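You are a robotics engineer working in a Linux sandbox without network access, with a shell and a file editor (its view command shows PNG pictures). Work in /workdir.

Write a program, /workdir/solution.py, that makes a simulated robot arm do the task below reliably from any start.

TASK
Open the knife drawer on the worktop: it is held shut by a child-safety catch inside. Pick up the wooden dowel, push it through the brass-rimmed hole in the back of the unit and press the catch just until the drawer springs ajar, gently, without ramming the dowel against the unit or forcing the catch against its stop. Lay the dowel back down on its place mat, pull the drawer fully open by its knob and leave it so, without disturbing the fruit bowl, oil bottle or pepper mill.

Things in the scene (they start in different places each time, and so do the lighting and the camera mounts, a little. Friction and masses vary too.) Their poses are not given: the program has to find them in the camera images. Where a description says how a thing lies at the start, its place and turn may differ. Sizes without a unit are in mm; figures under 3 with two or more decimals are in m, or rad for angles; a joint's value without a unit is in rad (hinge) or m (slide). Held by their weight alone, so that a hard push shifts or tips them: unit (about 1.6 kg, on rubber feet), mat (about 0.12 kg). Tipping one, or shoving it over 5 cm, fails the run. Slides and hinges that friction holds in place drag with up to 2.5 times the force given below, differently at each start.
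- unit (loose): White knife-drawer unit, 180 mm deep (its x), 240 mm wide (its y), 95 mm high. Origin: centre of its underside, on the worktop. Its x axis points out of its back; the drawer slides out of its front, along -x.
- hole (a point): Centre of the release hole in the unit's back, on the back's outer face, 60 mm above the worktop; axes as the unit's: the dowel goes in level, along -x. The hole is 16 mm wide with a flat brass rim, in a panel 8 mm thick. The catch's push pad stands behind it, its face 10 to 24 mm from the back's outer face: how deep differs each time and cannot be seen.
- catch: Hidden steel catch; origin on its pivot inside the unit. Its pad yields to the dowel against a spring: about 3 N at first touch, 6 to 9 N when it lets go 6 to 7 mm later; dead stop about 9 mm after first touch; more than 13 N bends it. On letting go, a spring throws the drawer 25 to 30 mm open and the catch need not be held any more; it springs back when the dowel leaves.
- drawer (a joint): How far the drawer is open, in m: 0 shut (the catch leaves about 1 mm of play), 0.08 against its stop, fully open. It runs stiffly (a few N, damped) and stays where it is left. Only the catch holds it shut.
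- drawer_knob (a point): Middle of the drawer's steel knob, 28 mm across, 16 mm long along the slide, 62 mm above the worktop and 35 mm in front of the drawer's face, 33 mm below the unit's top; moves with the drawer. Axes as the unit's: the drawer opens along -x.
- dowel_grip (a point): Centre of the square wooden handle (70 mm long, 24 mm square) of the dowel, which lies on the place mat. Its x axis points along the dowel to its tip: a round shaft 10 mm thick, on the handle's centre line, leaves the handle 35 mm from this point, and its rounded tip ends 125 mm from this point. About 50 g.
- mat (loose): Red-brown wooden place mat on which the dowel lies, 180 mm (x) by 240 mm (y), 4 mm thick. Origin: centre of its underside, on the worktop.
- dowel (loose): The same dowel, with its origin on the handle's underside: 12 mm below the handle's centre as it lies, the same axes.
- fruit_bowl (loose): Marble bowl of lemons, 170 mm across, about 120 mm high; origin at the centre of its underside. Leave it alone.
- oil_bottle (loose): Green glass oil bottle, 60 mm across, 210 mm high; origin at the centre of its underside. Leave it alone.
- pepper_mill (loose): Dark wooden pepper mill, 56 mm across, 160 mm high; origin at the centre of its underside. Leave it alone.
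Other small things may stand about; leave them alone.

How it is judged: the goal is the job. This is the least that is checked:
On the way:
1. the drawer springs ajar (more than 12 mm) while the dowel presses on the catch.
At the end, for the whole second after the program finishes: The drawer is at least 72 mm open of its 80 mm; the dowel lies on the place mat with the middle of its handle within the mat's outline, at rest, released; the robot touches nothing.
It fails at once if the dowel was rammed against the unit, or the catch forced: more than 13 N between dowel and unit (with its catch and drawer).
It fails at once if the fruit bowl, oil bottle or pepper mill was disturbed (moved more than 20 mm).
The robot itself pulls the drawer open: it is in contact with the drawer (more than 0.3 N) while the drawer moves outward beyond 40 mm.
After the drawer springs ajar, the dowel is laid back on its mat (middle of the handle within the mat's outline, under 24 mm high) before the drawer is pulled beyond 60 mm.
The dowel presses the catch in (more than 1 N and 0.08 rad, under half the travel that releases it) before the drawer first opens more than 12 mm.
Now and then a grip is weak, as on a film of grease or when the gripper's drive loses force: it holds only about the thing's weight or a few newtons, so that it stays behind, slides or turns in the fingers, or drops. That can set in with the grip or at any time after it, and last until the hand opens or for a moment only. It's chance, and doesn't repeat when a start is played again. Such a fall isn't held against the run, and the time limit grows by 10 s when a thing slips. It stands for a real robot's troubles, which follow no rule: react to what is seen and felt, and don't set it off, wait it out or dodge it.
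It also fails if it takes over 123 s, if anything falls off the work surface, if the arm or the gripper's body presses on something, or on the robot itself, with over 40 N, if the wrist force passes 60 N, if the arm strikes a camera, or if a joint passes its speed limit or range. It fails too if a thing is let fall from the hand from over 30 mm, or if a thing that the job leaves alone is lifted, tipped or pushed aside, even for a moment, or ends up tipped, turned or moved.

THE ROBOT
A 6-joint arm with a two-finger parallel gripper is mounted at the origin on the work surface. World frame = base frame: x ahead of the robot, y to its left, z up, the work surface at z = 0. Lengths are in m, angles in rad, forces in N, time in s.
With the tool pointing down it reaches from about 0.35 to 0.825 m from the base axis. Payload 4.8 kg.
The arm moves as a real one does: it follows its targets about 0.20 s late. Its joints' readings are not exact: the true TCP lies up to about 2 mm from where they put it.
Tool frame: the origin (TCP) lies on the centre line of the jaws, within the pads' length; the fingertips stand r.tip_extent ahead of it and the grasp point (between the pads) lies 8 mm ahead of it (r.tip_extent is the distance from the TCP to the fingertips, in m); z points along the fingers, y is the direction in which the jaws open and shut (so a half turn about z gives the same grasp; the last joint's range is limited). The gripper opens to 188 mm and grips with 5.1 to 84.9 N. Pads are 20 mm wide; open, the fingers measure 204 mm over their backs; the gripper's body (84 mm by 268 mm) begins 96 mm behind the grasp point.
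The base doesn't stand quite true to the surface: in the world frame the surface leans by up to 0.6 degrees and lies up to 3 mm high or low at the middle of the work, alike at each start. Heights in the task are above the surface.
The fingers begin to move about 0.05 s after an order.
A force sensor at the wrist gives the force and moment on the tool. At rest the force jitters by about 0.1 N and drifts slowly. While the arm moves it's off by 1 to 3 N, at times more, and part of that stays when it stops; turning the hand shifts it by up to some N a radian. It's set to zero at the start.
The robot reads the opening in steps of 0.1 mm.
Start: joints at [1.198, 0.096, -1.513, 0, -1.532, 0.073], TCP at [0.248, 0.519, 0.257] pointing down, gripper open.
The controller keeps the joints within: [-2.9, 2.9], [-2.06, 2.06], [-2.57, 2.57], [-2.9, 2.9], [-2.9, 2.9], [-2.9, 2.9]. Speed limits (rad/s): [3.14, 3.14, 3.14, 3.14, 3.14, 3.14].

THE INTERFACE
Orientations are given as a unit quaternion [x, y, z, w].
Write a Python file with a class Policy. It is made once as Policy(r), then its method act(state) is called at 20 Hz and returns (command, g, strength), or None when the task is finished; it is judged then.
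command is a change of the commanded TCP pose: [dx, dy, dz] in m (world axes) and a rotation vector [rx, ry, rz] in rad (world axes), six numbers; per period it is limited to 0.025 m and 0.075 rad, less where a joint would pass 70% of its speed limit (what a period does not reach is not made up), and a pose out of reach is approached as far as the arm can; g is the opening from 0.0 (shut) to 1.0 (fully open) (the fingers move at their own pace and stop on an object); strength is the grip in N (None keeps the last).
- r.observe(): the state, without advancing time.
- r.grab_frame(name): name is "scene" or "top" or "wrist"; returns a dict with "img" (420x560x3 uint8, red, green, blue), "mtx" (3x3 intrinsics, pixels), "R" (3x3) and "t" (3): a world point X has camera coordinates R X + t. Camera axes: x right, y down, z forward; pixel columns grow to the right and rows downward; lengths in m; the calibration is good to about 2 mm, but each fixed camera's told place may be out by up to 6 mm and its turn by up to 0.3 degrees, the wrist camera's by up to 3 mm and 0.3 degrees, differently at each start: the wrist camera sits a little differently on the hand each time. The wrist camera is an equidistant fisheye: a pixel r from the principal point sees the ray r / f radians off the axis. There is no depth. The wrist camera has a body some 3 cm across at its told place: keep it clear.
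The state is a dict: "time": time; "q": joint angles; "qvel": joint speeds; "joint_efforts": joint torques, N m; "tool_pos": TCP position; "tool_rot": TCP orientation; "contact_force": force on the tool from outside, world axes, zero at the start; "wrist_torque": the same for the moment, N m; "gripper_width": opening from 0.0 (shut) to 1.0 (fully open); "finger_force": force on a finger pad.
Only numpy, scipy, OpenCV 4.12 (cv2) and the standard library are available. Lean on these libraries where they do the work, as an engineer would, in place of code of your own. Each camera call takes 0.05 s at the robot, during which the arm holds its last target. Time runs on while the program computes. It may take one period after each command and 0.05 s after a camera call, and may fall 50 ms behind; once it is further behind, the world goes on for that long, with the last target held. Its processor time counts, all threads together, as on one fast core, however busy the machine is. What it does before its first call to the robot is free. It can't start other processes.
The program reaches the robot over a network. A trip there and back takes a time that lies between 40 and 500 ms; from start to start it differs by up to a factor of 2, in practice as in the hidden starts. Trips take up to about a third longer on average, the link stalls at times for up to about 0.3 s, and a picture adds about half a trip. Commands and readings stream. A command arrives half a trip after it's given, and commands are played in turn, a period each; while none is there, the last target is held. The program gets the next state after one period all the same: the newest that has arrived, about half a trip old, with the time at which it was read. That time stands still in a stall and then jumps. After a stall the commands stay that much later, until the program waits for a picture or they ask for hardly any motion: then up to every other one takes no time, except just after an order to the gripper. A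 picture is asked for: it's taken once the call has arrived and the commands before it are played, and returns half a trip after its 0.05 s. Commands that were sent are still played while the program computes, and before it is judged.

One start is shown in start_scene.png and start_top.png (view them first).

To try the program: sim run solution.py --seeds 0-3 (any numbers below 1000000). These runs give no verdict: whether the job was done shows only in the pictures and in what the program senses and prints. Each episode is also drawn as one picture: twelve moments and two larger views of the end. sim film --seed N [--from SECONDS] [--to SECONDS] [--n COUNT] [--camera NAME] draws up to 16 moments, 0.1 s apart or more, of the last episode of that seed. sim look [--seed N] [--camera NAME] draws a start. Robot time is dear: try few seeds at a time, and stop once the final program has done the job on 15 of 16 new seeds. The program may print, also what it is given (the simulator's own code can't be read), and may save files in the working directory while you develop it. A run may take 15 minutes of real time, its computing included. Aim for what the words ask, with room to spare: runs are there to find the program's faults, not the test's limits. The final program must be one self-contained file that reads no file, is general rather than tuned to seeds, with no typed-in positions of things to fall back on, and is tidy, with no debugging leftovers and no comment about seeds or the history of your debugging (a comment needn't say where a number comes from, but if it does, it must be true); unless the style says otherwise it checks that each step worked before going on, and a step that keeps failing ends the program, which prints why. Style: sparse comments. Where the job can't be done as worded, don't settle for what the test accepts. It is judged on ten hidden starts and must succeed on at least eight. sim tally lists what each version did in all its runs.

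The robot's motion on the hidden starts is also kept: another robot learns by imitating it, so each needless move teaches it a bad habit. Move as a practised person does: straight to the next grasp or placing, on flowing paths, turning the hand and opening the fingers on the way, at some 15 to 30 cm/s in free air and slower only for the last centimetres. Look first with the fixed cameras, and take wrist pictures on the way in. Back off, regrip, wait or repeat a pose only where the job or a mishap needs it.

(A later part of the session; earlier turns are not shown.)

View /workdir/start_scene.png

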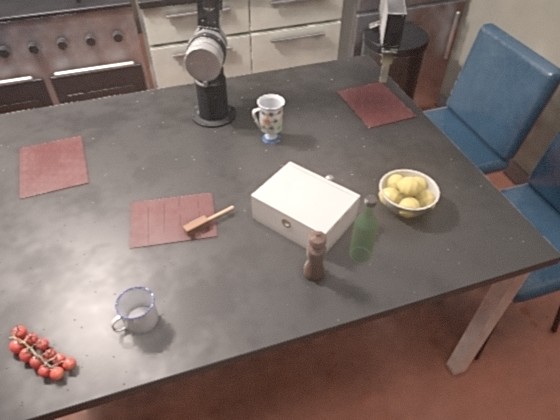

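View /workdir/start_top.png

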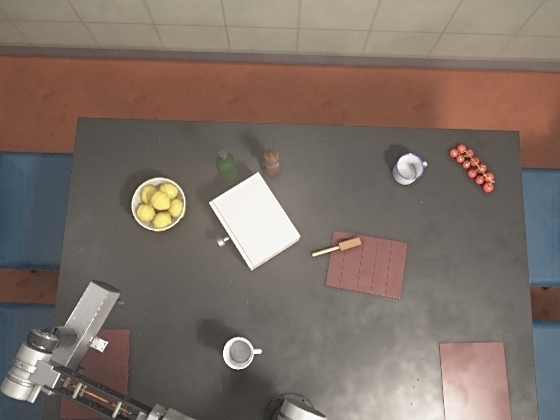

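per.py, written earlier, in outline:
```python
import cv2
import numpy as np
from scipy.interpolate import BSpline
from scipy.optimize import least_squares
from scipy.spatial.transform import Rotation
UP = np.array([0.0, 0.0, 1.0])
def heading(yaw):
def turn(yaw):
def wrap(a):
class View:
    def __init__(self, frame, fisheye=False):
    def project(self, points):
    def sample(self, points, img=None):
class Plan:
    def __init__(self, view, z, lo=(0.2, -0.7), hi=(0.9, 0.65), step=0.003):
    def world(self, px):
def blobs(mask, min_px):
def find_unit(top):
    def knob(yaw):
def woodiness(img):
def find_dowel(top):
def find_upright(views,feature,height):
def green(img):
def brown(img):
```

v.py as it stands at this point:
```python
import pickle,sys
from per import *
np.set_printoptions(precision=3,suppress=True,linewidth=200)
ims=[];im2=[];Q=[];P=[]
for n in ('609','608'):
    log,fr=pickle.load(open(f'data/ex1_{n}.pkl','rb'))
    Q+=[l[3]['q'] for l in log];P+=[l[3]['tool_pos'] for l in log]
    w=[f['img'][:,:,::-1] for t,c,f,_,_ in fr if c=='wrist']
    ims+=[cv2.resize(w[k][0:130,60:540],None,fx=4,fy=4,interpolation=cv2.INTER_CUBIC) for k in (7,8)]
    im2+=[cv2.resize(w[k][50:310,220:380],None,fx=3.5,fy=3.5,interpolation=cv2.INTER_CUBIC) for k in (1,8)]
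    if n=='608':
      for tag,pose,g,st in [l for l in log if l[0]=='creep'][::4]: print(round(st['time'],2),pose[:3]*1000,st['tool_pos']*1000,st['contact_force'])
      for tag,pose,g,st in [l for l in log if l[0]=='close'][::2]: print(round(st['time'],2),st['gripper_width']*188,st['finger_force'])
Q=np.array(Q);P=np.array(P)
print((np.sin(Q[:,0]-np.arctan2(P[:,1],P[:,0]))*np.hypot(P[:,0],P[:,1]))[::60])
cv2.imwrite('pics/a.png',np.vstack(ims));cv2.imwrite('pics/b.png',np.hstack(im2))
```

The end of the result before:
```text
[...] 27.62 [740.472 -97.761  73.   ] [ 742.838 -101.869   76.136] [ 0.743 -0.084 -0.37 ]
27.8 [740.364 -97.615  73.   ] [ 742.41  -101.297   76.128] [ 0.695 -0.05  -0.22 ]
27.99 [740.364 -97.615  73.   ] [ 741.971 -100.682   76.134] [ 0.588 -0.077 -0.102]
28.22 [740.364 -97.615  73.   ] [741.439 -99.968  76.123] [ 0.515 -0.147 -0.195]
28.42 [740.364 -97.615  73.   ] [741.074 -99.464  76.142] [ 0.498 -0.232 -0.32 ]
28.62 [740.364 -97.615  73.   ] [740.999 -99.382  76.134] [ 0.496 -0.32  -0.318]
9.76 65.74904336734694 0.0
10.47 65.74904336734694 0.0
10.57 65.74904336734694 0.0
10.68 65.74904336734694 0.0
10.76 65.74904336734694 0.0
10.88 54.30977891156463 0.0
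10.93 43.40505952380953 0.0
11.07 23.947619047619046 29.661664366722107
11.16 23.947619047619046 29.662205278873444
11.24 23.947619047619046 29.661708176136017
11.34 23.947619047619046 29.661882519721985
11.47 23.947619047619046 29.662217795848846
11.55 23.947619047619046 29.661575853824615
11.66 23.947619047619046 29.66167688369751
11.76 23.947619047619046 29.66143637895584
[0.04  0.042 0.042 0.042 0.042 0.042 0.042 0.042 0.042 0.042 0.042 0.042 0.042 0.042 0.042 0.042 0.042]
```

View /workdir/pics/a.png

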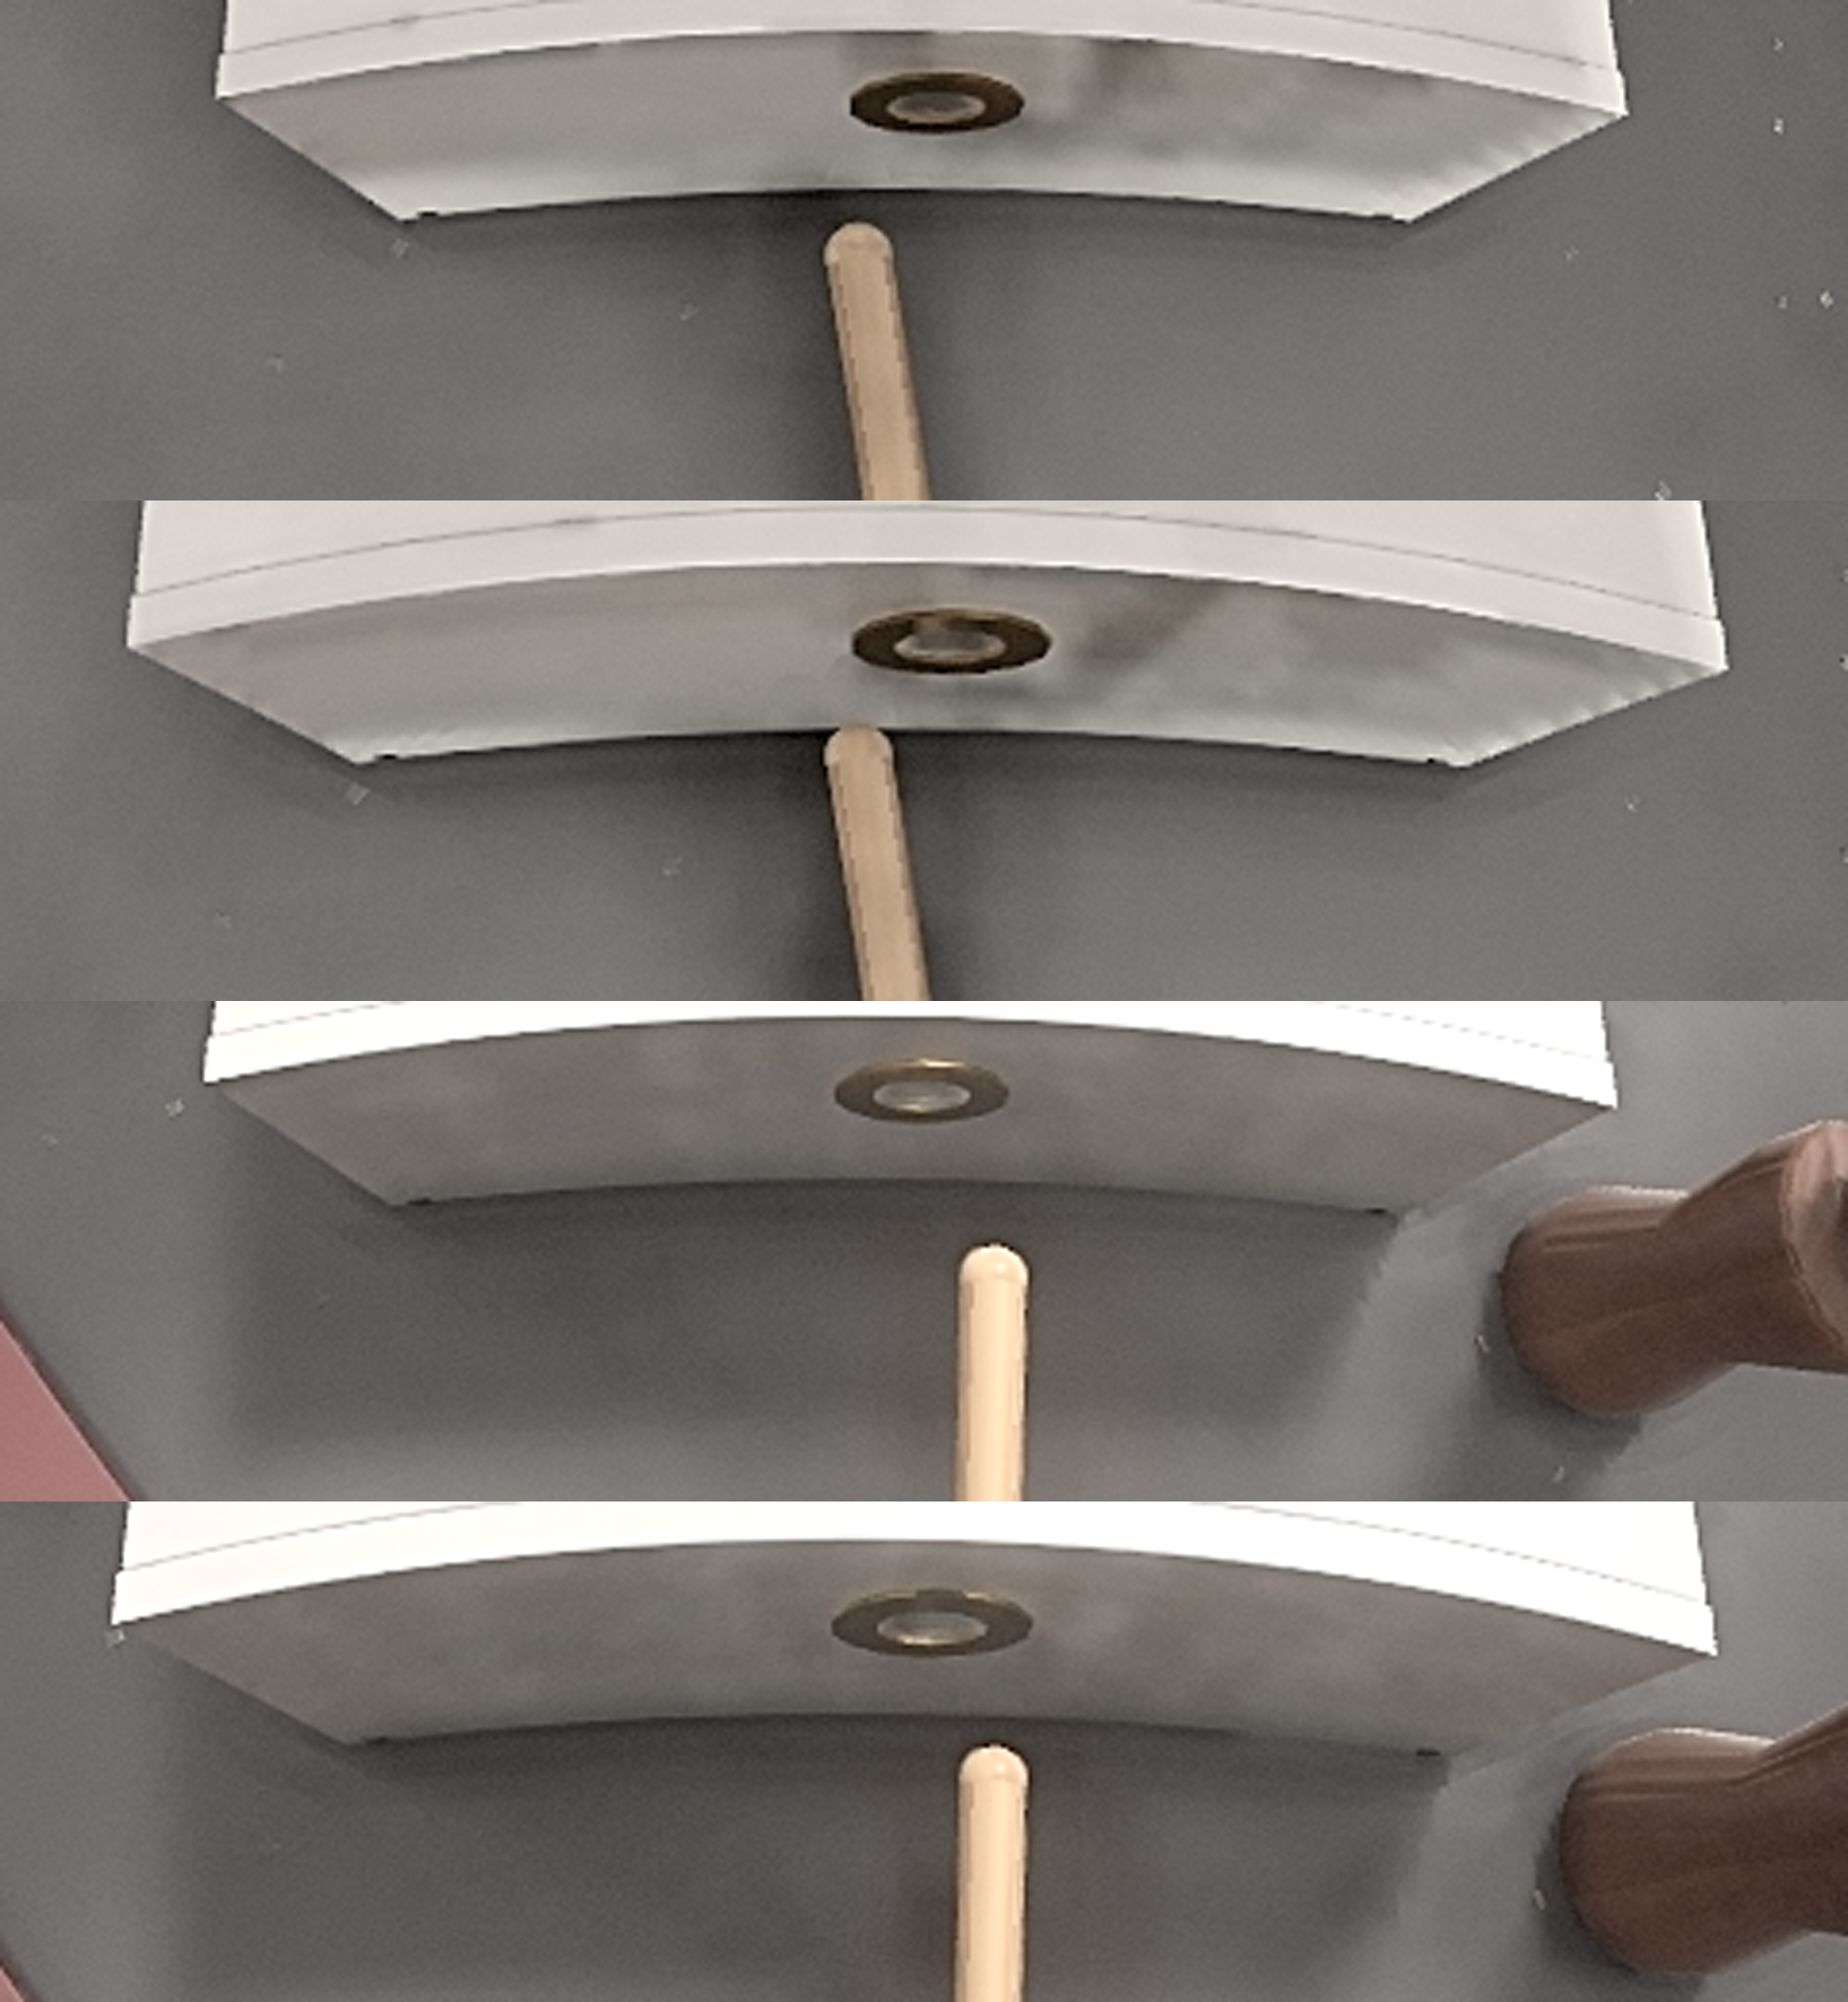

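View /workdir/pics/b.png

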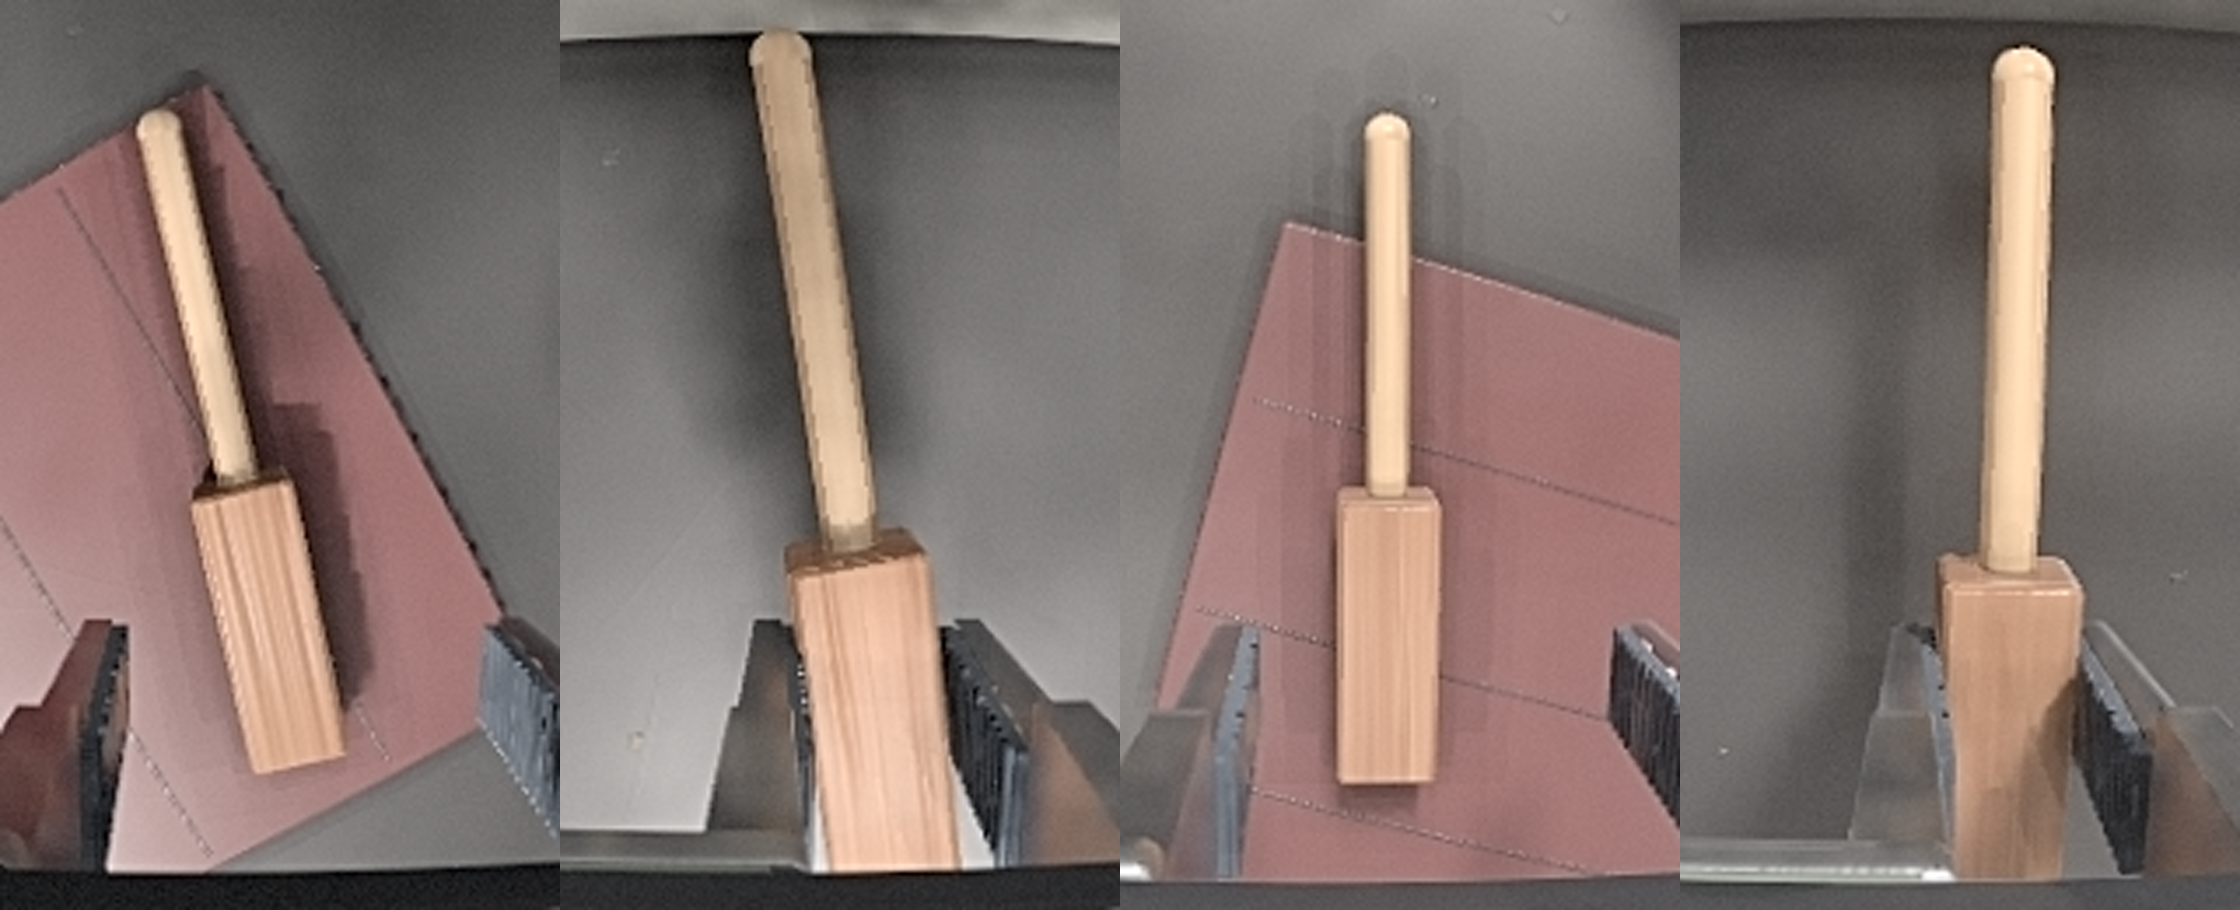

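```bash
cd /workdir; cat > k.py <<'E'
import pickle,sys
from per import *
np.set_printoptions(precision=4,suppress=True,linewidth=200)
Q=[];P=[];Z=[]
for n in ('609','608'):
    log,fr=pickle.load(open(f'data/ex1_{n}.pkl','rb'))
    Q+=[l[3]['q'] for l in log];P+=[l[3]['tool_pos'] for l in log]
Q=np.array(Q);P=np.array(P)
r=P[:,0]*np.cos(Q[:,0])+P[:,1]*np.sin(Q[:,0])
a=Q[:,1];b=Q[:,1]-Q[:,2]
def f(x):
    return np.r_[x[0]+x[2]*np.sin(a)+x[3]*np.cos(a)+x[4]*np.sin(b)+x[5]*np.cos(b)-r, x[1]+x[2]*np.cos(a)-x[3]*np.sin(a)+x[4]*np.cos(b)-x[5]*np.sin(b)-P[:,2]]
s=least_squares(f,np.zeros(6),loss='soft_l1',f_scale=0.001);print(s.x,np.abs(s.fun).mean(),Q.min(0),Q.max(0))
D=pickle.load(open('data/s13.pkl','rb'));top,sc=View(D['top']),View(D['scene'])
def tri(a,b):
    return (lambda X:X[:3,0]/X[3,0])(cv2.triangulatePoints(top.K@np.c_[top.R,top.t],sc.K@np.c_[sc.R,sc.t],np.array(a,float)[:,None],np.array(b,float)[:,None]))
print('mug',tri((792*1.0127-560,1586*1.0127-1260),(815*1.0127-560,1349*1.0127-1260)),tri((950*1.0127-560,1395*1.0127-1260),(695*1.0127-560,1547*1.0127-1260)))
E
python3 k.py
```

```bash
cd /workdir; cat > fit.py <<'E'
from per import *
def line(a,b,n):
    a,b=np.array(a,float),np.array(b,float)
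    return np.linspace(a,b,n),np.tile((b-a)/np.linalg.norm(b-a),(n,1))
def arc(c,u,v,r,angles):
    co,si=np.cos(angles)[:,None],np.sin(angles)[:,None]
    return np.array(c)+r*(co*u+si*v),co*v-si*u
def join(parts):
    return np.vstack([p for p,_ in parts]),np.vstack([t for _,t in parts])
X,Y,Z=np.eye(3)
def body_rot(x):
    return Rotation.from_euler('ZYX',x[3:6]).as_matrix()

def dowel_outline(x,eye,held=False):
    R=body_rot(x); e=R.T@(eye-x[:3])
    side=np.cross(e,X); side/=np.linalg.norm(side)
    if side[1]<0: side=-side
    tip=np.array([0.12,0,0]); fwd=np.cross(side,e-tip); fwd/=np.linalg.norm(fwd)
    parts=[line(0.045*X-0.005*side,0.117*X-0.005*side,16),line(0.117*X+0.005*side,0.045*X+0.005*side,16),
           arc(tip,fwd,side,0.005,np.linspace(-1.1,1.1,11))]
    h=0.012
    zf=-h if e[0]>0.035 else h
    parts+=[line([0.035,-0.0105,zf],[0.035,-0.0075,zf],4),line([0.035,0.0075,zf],[0.035,0.0105,zf],4)]
    zl=-h if e[1]>h else h; zr=-h if e[1]<-h else h
    x0=0.024 if held else -0.03
    n=4 if held else 10
    parts+=[line([x0,-h,zr],[0.032,-h,zr],n),line([0.032,h,zl],[x0,h,zl],n)]
    if not held:
        zb=-h if e[0]<-0.035 else h
        parts.append(line([-0.035,0.009,zb],[-0.035,-0.009,zb],10))
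    p,t=join(parts)
    return x[:3]+p@R.T,t@R.T

def normals(view,p,t):
    px=view.project(p); d=view.project(p+1e-4*t)-px
    d/=np.linalg.norm(d,axis=1,keepdims=True)
    return px,np.c_[d[:,1],-d[:,0]]

def fit_outline(view,feature,outline,x0,sigma,reaches=(6,3,2),floor=2.0,dbg=None):
    x0,sigma=np.array(x0,float),np.array(sigma,float)
    free=sigma>0
    def full(u):
        x=x0.copy(); x[free]+=u*sigma[free]; return x
    u=np.zeros(free.sum())
    for reach in reaches:
        px,n=normals(view,*outline(full(u)))
        s=np.arange(-reach-1,reach+1.01,0.25)
        grid=(px[:,None]+s[None,:,None]*n[:,None]).astype(np.float32)
        prof=cv2.remap(feature,grid,None,cv2.INTER_CUBIC,borderMode=cv2.BORDER_REPLICATE)
        grad=prof[:,8:]-prof[:,:-8]; s=s[4:-4]
        k=(grad*np.exp(-0.5*(s/reach)**2)).argmax(1)
        peak=grad[np.arange(len(k)),k]
        w=np.maximum(grad-0.6*peak[:,None],0)*(np.abs(s-s[k][:,None])<=1.5)+1e-9
        off=(w*s).sum(1)/w.sum(1)
        inside=((px>2)&(px<np.array(feature.shape[::-1])-3)).all(1)
        ok=inside&(peak>floor)
        target=px+off[:,None]*n
        def res(u): return ((view.project(outline(full(u))[0])-target)*n).sum(1)
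        sc=0.15*reach+0.1
        for _ in range(3):
            r=res(u); J=np.column_stack([(res(u+1e-3*e)-r)/1e-3 for e in np.eye(len(u))])
            wt=ok/(1+(r/sc)**2)/0.5**2
            u=u-np.linalg.solve(J.T@(wt[:,None]*J)+np.eye(len(u)),J.T@(wt*r)+u)
    r=res(u)
    if dbg is not None: dbg+=[view.project(outline(full(u))[0]),target,ok]
    return full(u),(ok&(np.abs(r)<1.0)).sum()/max(inside.sum(),1)

def slide_outline(view,feature,outline,x,span,step):
    p,t=outline(x); _,n=normals(view,p,t)
    a=np.arange(-span,span+1e-9,step); shifts=np.stack(np.meshgrid(a,a,[0]),-1).reshape(-1,3)
    px=view.project(p+shifts[:,None])
    f=cv2.GaussianBlur(feature,(0,0),1.5)
    g=lambda q:cv2.remap(f,q.astype('f4'),None,cv2.INTER_LINEAR,borderMode=cv2.BORDER_REPLICATE)
    score=np.tanh((g(px+2*n)-g(px-2*n))/25).sum(1)
    x=np.array(x,float); x[:3]+=shifts[score.argmax()]; return x

def back_outline(x):
    # x: pose of back-face foot centre, hole y, rim radius, rim proud, hole dz
    H,W=0.095,0.12
    c=[x[8],x[6],0.06+x[9]]
    parts=[line([0,-W+.004,H],[0,W-.004,H],40),line([-0.001,W,H],[-0.025,W,H],14),line([-0.025,-W,H],[-0.001,-W,H],14),
           line([0,-W,H-.004],[0,-W,0.01],12),line([0,W,0.01],[0,W,H-.004],12),line([0,-W+.02,x[10]],[0,W-.02,x[10]],16),
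           arc(c,Z,Y,x[7],np.linspace(0,2*np.pi,32,endpoint=False)),arc(c,Y,Z,0.008,np.linspace(0,2*np.pi,16,endpoint=False))]
    p,t=join(parts); R=body_rot(x)
    return x[:3]+p@R.T,t@R.T
def draw(view,dbg,k=4):
    im=cv2.resize(view.img.astype('u1')[:,:,::-1],None,fx=k,fy=k,interpolation=cv2.INTER_CUBIC)
    for p,t,o in zip(*dbg):
        cv2.circle(im,tuple(((t+.5)*k).astype(int)),2,(0,255,0) if o else (255,0,0),-1);cv2.circle(im,tuple(((p+.5)*k).astype(int)),1,(0,0,255),-1)
    return im
E
cat > v.py <<'E'
import pickle,sys,time
from fit import *
np.set_printoptions(precision=2,suppress=True,linewidth=200)
ims=[];im2=[]
CR=np.array([[-0.0007,-0.9781,-0.2081],[1,-0.0006,-0.0005],[0.0004,-0.2081,0.9781]]);CP=np.array([0.0659,-0.0193,-0.1833])
for n in ('609','608'):
    log,fr=pickle.load(open(f'data/ex1_{n}.pkl','rb'))
    top=View(fr[0][2]);u,uy=find_unit(top)[:2];_,d,dy,_=find_dowel(top);print(d*1000,np.degrees(dy),(u+.09*heading(uy))*1000,np.degrees(uy))
    for tag,c,f,st,pose in fr:
        if c!='wrist':continue
        v=View(f,True); gb=v.img[...,1]-v.img[...,2]
        Rt=v.R.T@CR.T; tp=v.eye-Rt@CP
        if tag in('hover','down','z'):
          for name,F in (('gb',gb),('g',v.img[...,1])):
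            o=lambda x:dowel_outline(x,v.eye,tag!='hover');dbg=[]
            t=time.time()
            x=slide_outline(v,gb,o,[*d[:2],0.016,dy,0,0],0.02,0.002)
            x,q=fit_outline(v,F,o,x,[.01,.01,.01,.1,0,0],dbg=dbg);print(tag,name,x[:3]*1000,np.degrees(x[3:]),round(q,2),round(time.time()-t,3))
            if tag=='hover' and name=='gb':im2.append(draw(v,dbg)[200:1200,900:1450])
        elif tag!='knob':
          for name,F in (('gb',gb),('g',v.img[...,1])):
            o=lambda x:dowel_outline(x,v.eye,True);dbg=[]
            x=[*(tp+Rt@[-0.012,0,0.013]),np.arctan2(Rt[1,0],Rt[0,0])+(0.1 if n=='609' else 0),0,0]
            x=slide_outline(v,gb,o,x,0.014,0.002)
            x,q=fit_outline(v,F,o,x,[.01,.01,.0,.1,0.1,0],dbg=dbg);print(tag,name,Rt.T@(x[:3]-tp)*1000,Rt.T@(x[:3]+0.125*body_rot(x)[:,0]-tp)*1000,round(q,2))
        if tag.startswith('pre'):
            B=v.img[...,2].copy();dbg=[]
            x=slide_outline(v,B,back_outline,[*(u+.09*heading(uy)),uy,0,0,0,0.015,0,0,0.002],0.016,0.002)
            x,q=fit_outline(v,B,back_outline,x,[.01,.01,.01,.05,.01,.01,.01,.002,.002,0,.002],dbg=dbg,floor=5);print('   UNIT',x[:3]*1000,np.degrees(x[3:6]),x[6:]*1000,q,(x[:3]+body_rot(x)@[0,x[6],.06])*1000)
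            if tag!='pre1':ims.append(draw(v,dbg)[:400,240:2160])
cv2.imwrite('pics/a.png',np.vstack(ims));cv2.imwrite('pics/b.png',np.hstack(im2))
E
python3 v.py
```

```text
[ 0.0003 -0.1046  0.386  -0.      0.537   0.0013] 0.0002154742321529388 [-0.3656 -0.2392 -1.9834 -0.0068 -1.6516 -2.7802] [ 1.1972  0.6437 -0.9128  0.0049 -1.0859  0.0733]
mug [0.2085 0.1528 0.1399] [ 0.7898 -0.3511  0.0832]
```

```text
[ 470.72 -216.99   20.  ] 151.8126937070413 [609.5 -62.5   0. ] -90.0
hover gb [ 465.7  -221.2    17.53] [151.95   0.     0.  ] 0.95 0.026
hover g [ 465.34 -221.08   17.95] [151.87   0.     0.  ] 0.96 0.021
hover gb [ 465.59 -221.01   17.82] [151.93   0.     0.  ] 0.93 0.021
hover g [ 465.42 -220.91   17.75] [151.95   0.     0.  ] 0.93 0.022
down gb [ 465.92 -220.69   20.44] [151.97   0.     0.  ] 1.0 0.017
down g [ 465.7  -220.61   20.42] [151.96   0.     0.  ] 0.98 0.019
z gb [ 465.78 -220.78   20.04] [151.83   0.     0.  ] 1.0 0.018
z g [ 465.75 -220.69   20.73] [151.91   0.     0.  ] 1.0 0.02
close gb [-10.55   2.1   13.  ] [112.53 -16.61   1.86] 1.0
close g [-10.41   1.89  13.  ] [112.66 -16.55   1.19] 0.98
lift gb [-10.46   1.98  13.  ] [112.73 -16.52   2.64] 0.98
lift g [-8.99  0.14 13.  ] [114.93 -16.18  11.51] 0.68
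pre0 gb [-10.52   2.13  13.  ] [112.67 -16.59   3.12] 0.98
pre0 g [-8.92  0.52 13.  ] [114.88 -16.51  10.21] 0.69
   UNIT [608.96 -67.07   4.04] [-88.97  -0.38   0.13] [-0.08 15.79  0.41  0.    2.56] 0.9935897435897436 [608.75 -66.67  64.04]
pre1 gb [-10.49   2.05  13.  ] [112.7  -16.58   2.92] 1.0
pre1 g [-8.9   0.62 13.  ] [114.9  -16.43  10.25] 0.78
   UNIT [608.97 -66.82   4.15] [-88.99  -0.32   0.11] [ 0.02 15.93  0.5   0.    2.12] 0.9797297297297297 [608.87 -66.49  64.15]
pre2 gb [-10.39   2.05  13.  ] [112.87 -16.57   3.73] 1.0
pre2 g [-11.58   2.07  13.  ] [111.46 -16.44   1.1 ] 0.88
   UNIT [609.14 -66.67   4.1 ] [-88.98  -0.3    0.14] [-0.02 15.92  0.53  0.    2.2 ] 0.9675324675324676 [608.97 -66.35  64.1 ]
[ 454.39 -229.01   20.  ] 91.6788715709727 [661.58   9.54   0.  ] -53.67317581176756
hover gb [ 451.97 -231.7    17.34] [91.89  0.    0.  ] 0.96 0.019
hover g [ 451.84 -231.47   17.51] [91.87  0.    0.  ] 0.93 0.025
hover gb [ 451.95 -231.67   17.34] [91.93  0.    0.  ] 0.99 0.02
hover g [ 451.84 -231.36   17.43] [91.91  0.    0.  ] 0.99 0.021
down gb [ 451.39 -231.99   19.76] [91.86  0.    0.  ] 1.0 0.018
down g [ 451.32 -231.89   20.19] [91.86  0.    0.  ] 0.97 0.019
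z gb [ 451.34 -232.06   20.1 ] [91.82  0.    0.  ] 1.0 0.018
z g [ 451.35 -231.92   20.15] [91.86  0.    0.  ] 0.97 0.022
close gb [-14.68   2.38  13.  ] [109.9    4.15   2.9 ] 1.0
close g [-14.64   2.08  13.  ] [109.89   4.12   2.44] 0.92
lift gb [-14.64   2.45  13.  ] [109.97   4.18   3.27] 0.98
lift g [-14.61   2.5   13.  ] [109.92   4.11   2.24] 0.85
pre0 gb [-14.66   2.45  13.  ] [109.99   4.38   3.93] 1.0
pre0 g [-14.69   2.34  13.  ] [109.77   4.02   1.52] 0.9
   UNIT [659.74   5.53   4.48] [-53.52  -0.38   0.68] [ 0.08 15.72  0.78  0.    2.97] 0.9102564102564102 [658.99   5.47  64.48]
pre1 gb [-14.63   2.47  13.  ] [109.95   4.31   3.01] 1.0
pre1 g [-14.71   2.3   13.  ] [109.75   3.99   1.43] 0.92
   UNIT [659.13   5.63   4.92] [-53.37  -0.02   0.33] [ 0.06 15.7   1.03  0.    1.21] 0.903448275862069 [658.89   5.48  64.92]
pre2 gb [-14.73   2.51  13.  ] [109.79   4.09   2.18] 0.92
pre2 g [-14.69   2.28  13.  ] [109.79   4.03   1.74] 0.92
   UNIT [659.29   5.66   4.42] [-53.34  -0.21   0.31] [-0.02 15.86  0.89  0.    1.92] 0.875 [658.89   5.63  64.42]
```

View /workdir/pics/b.png

View /workdir/pics/a.png

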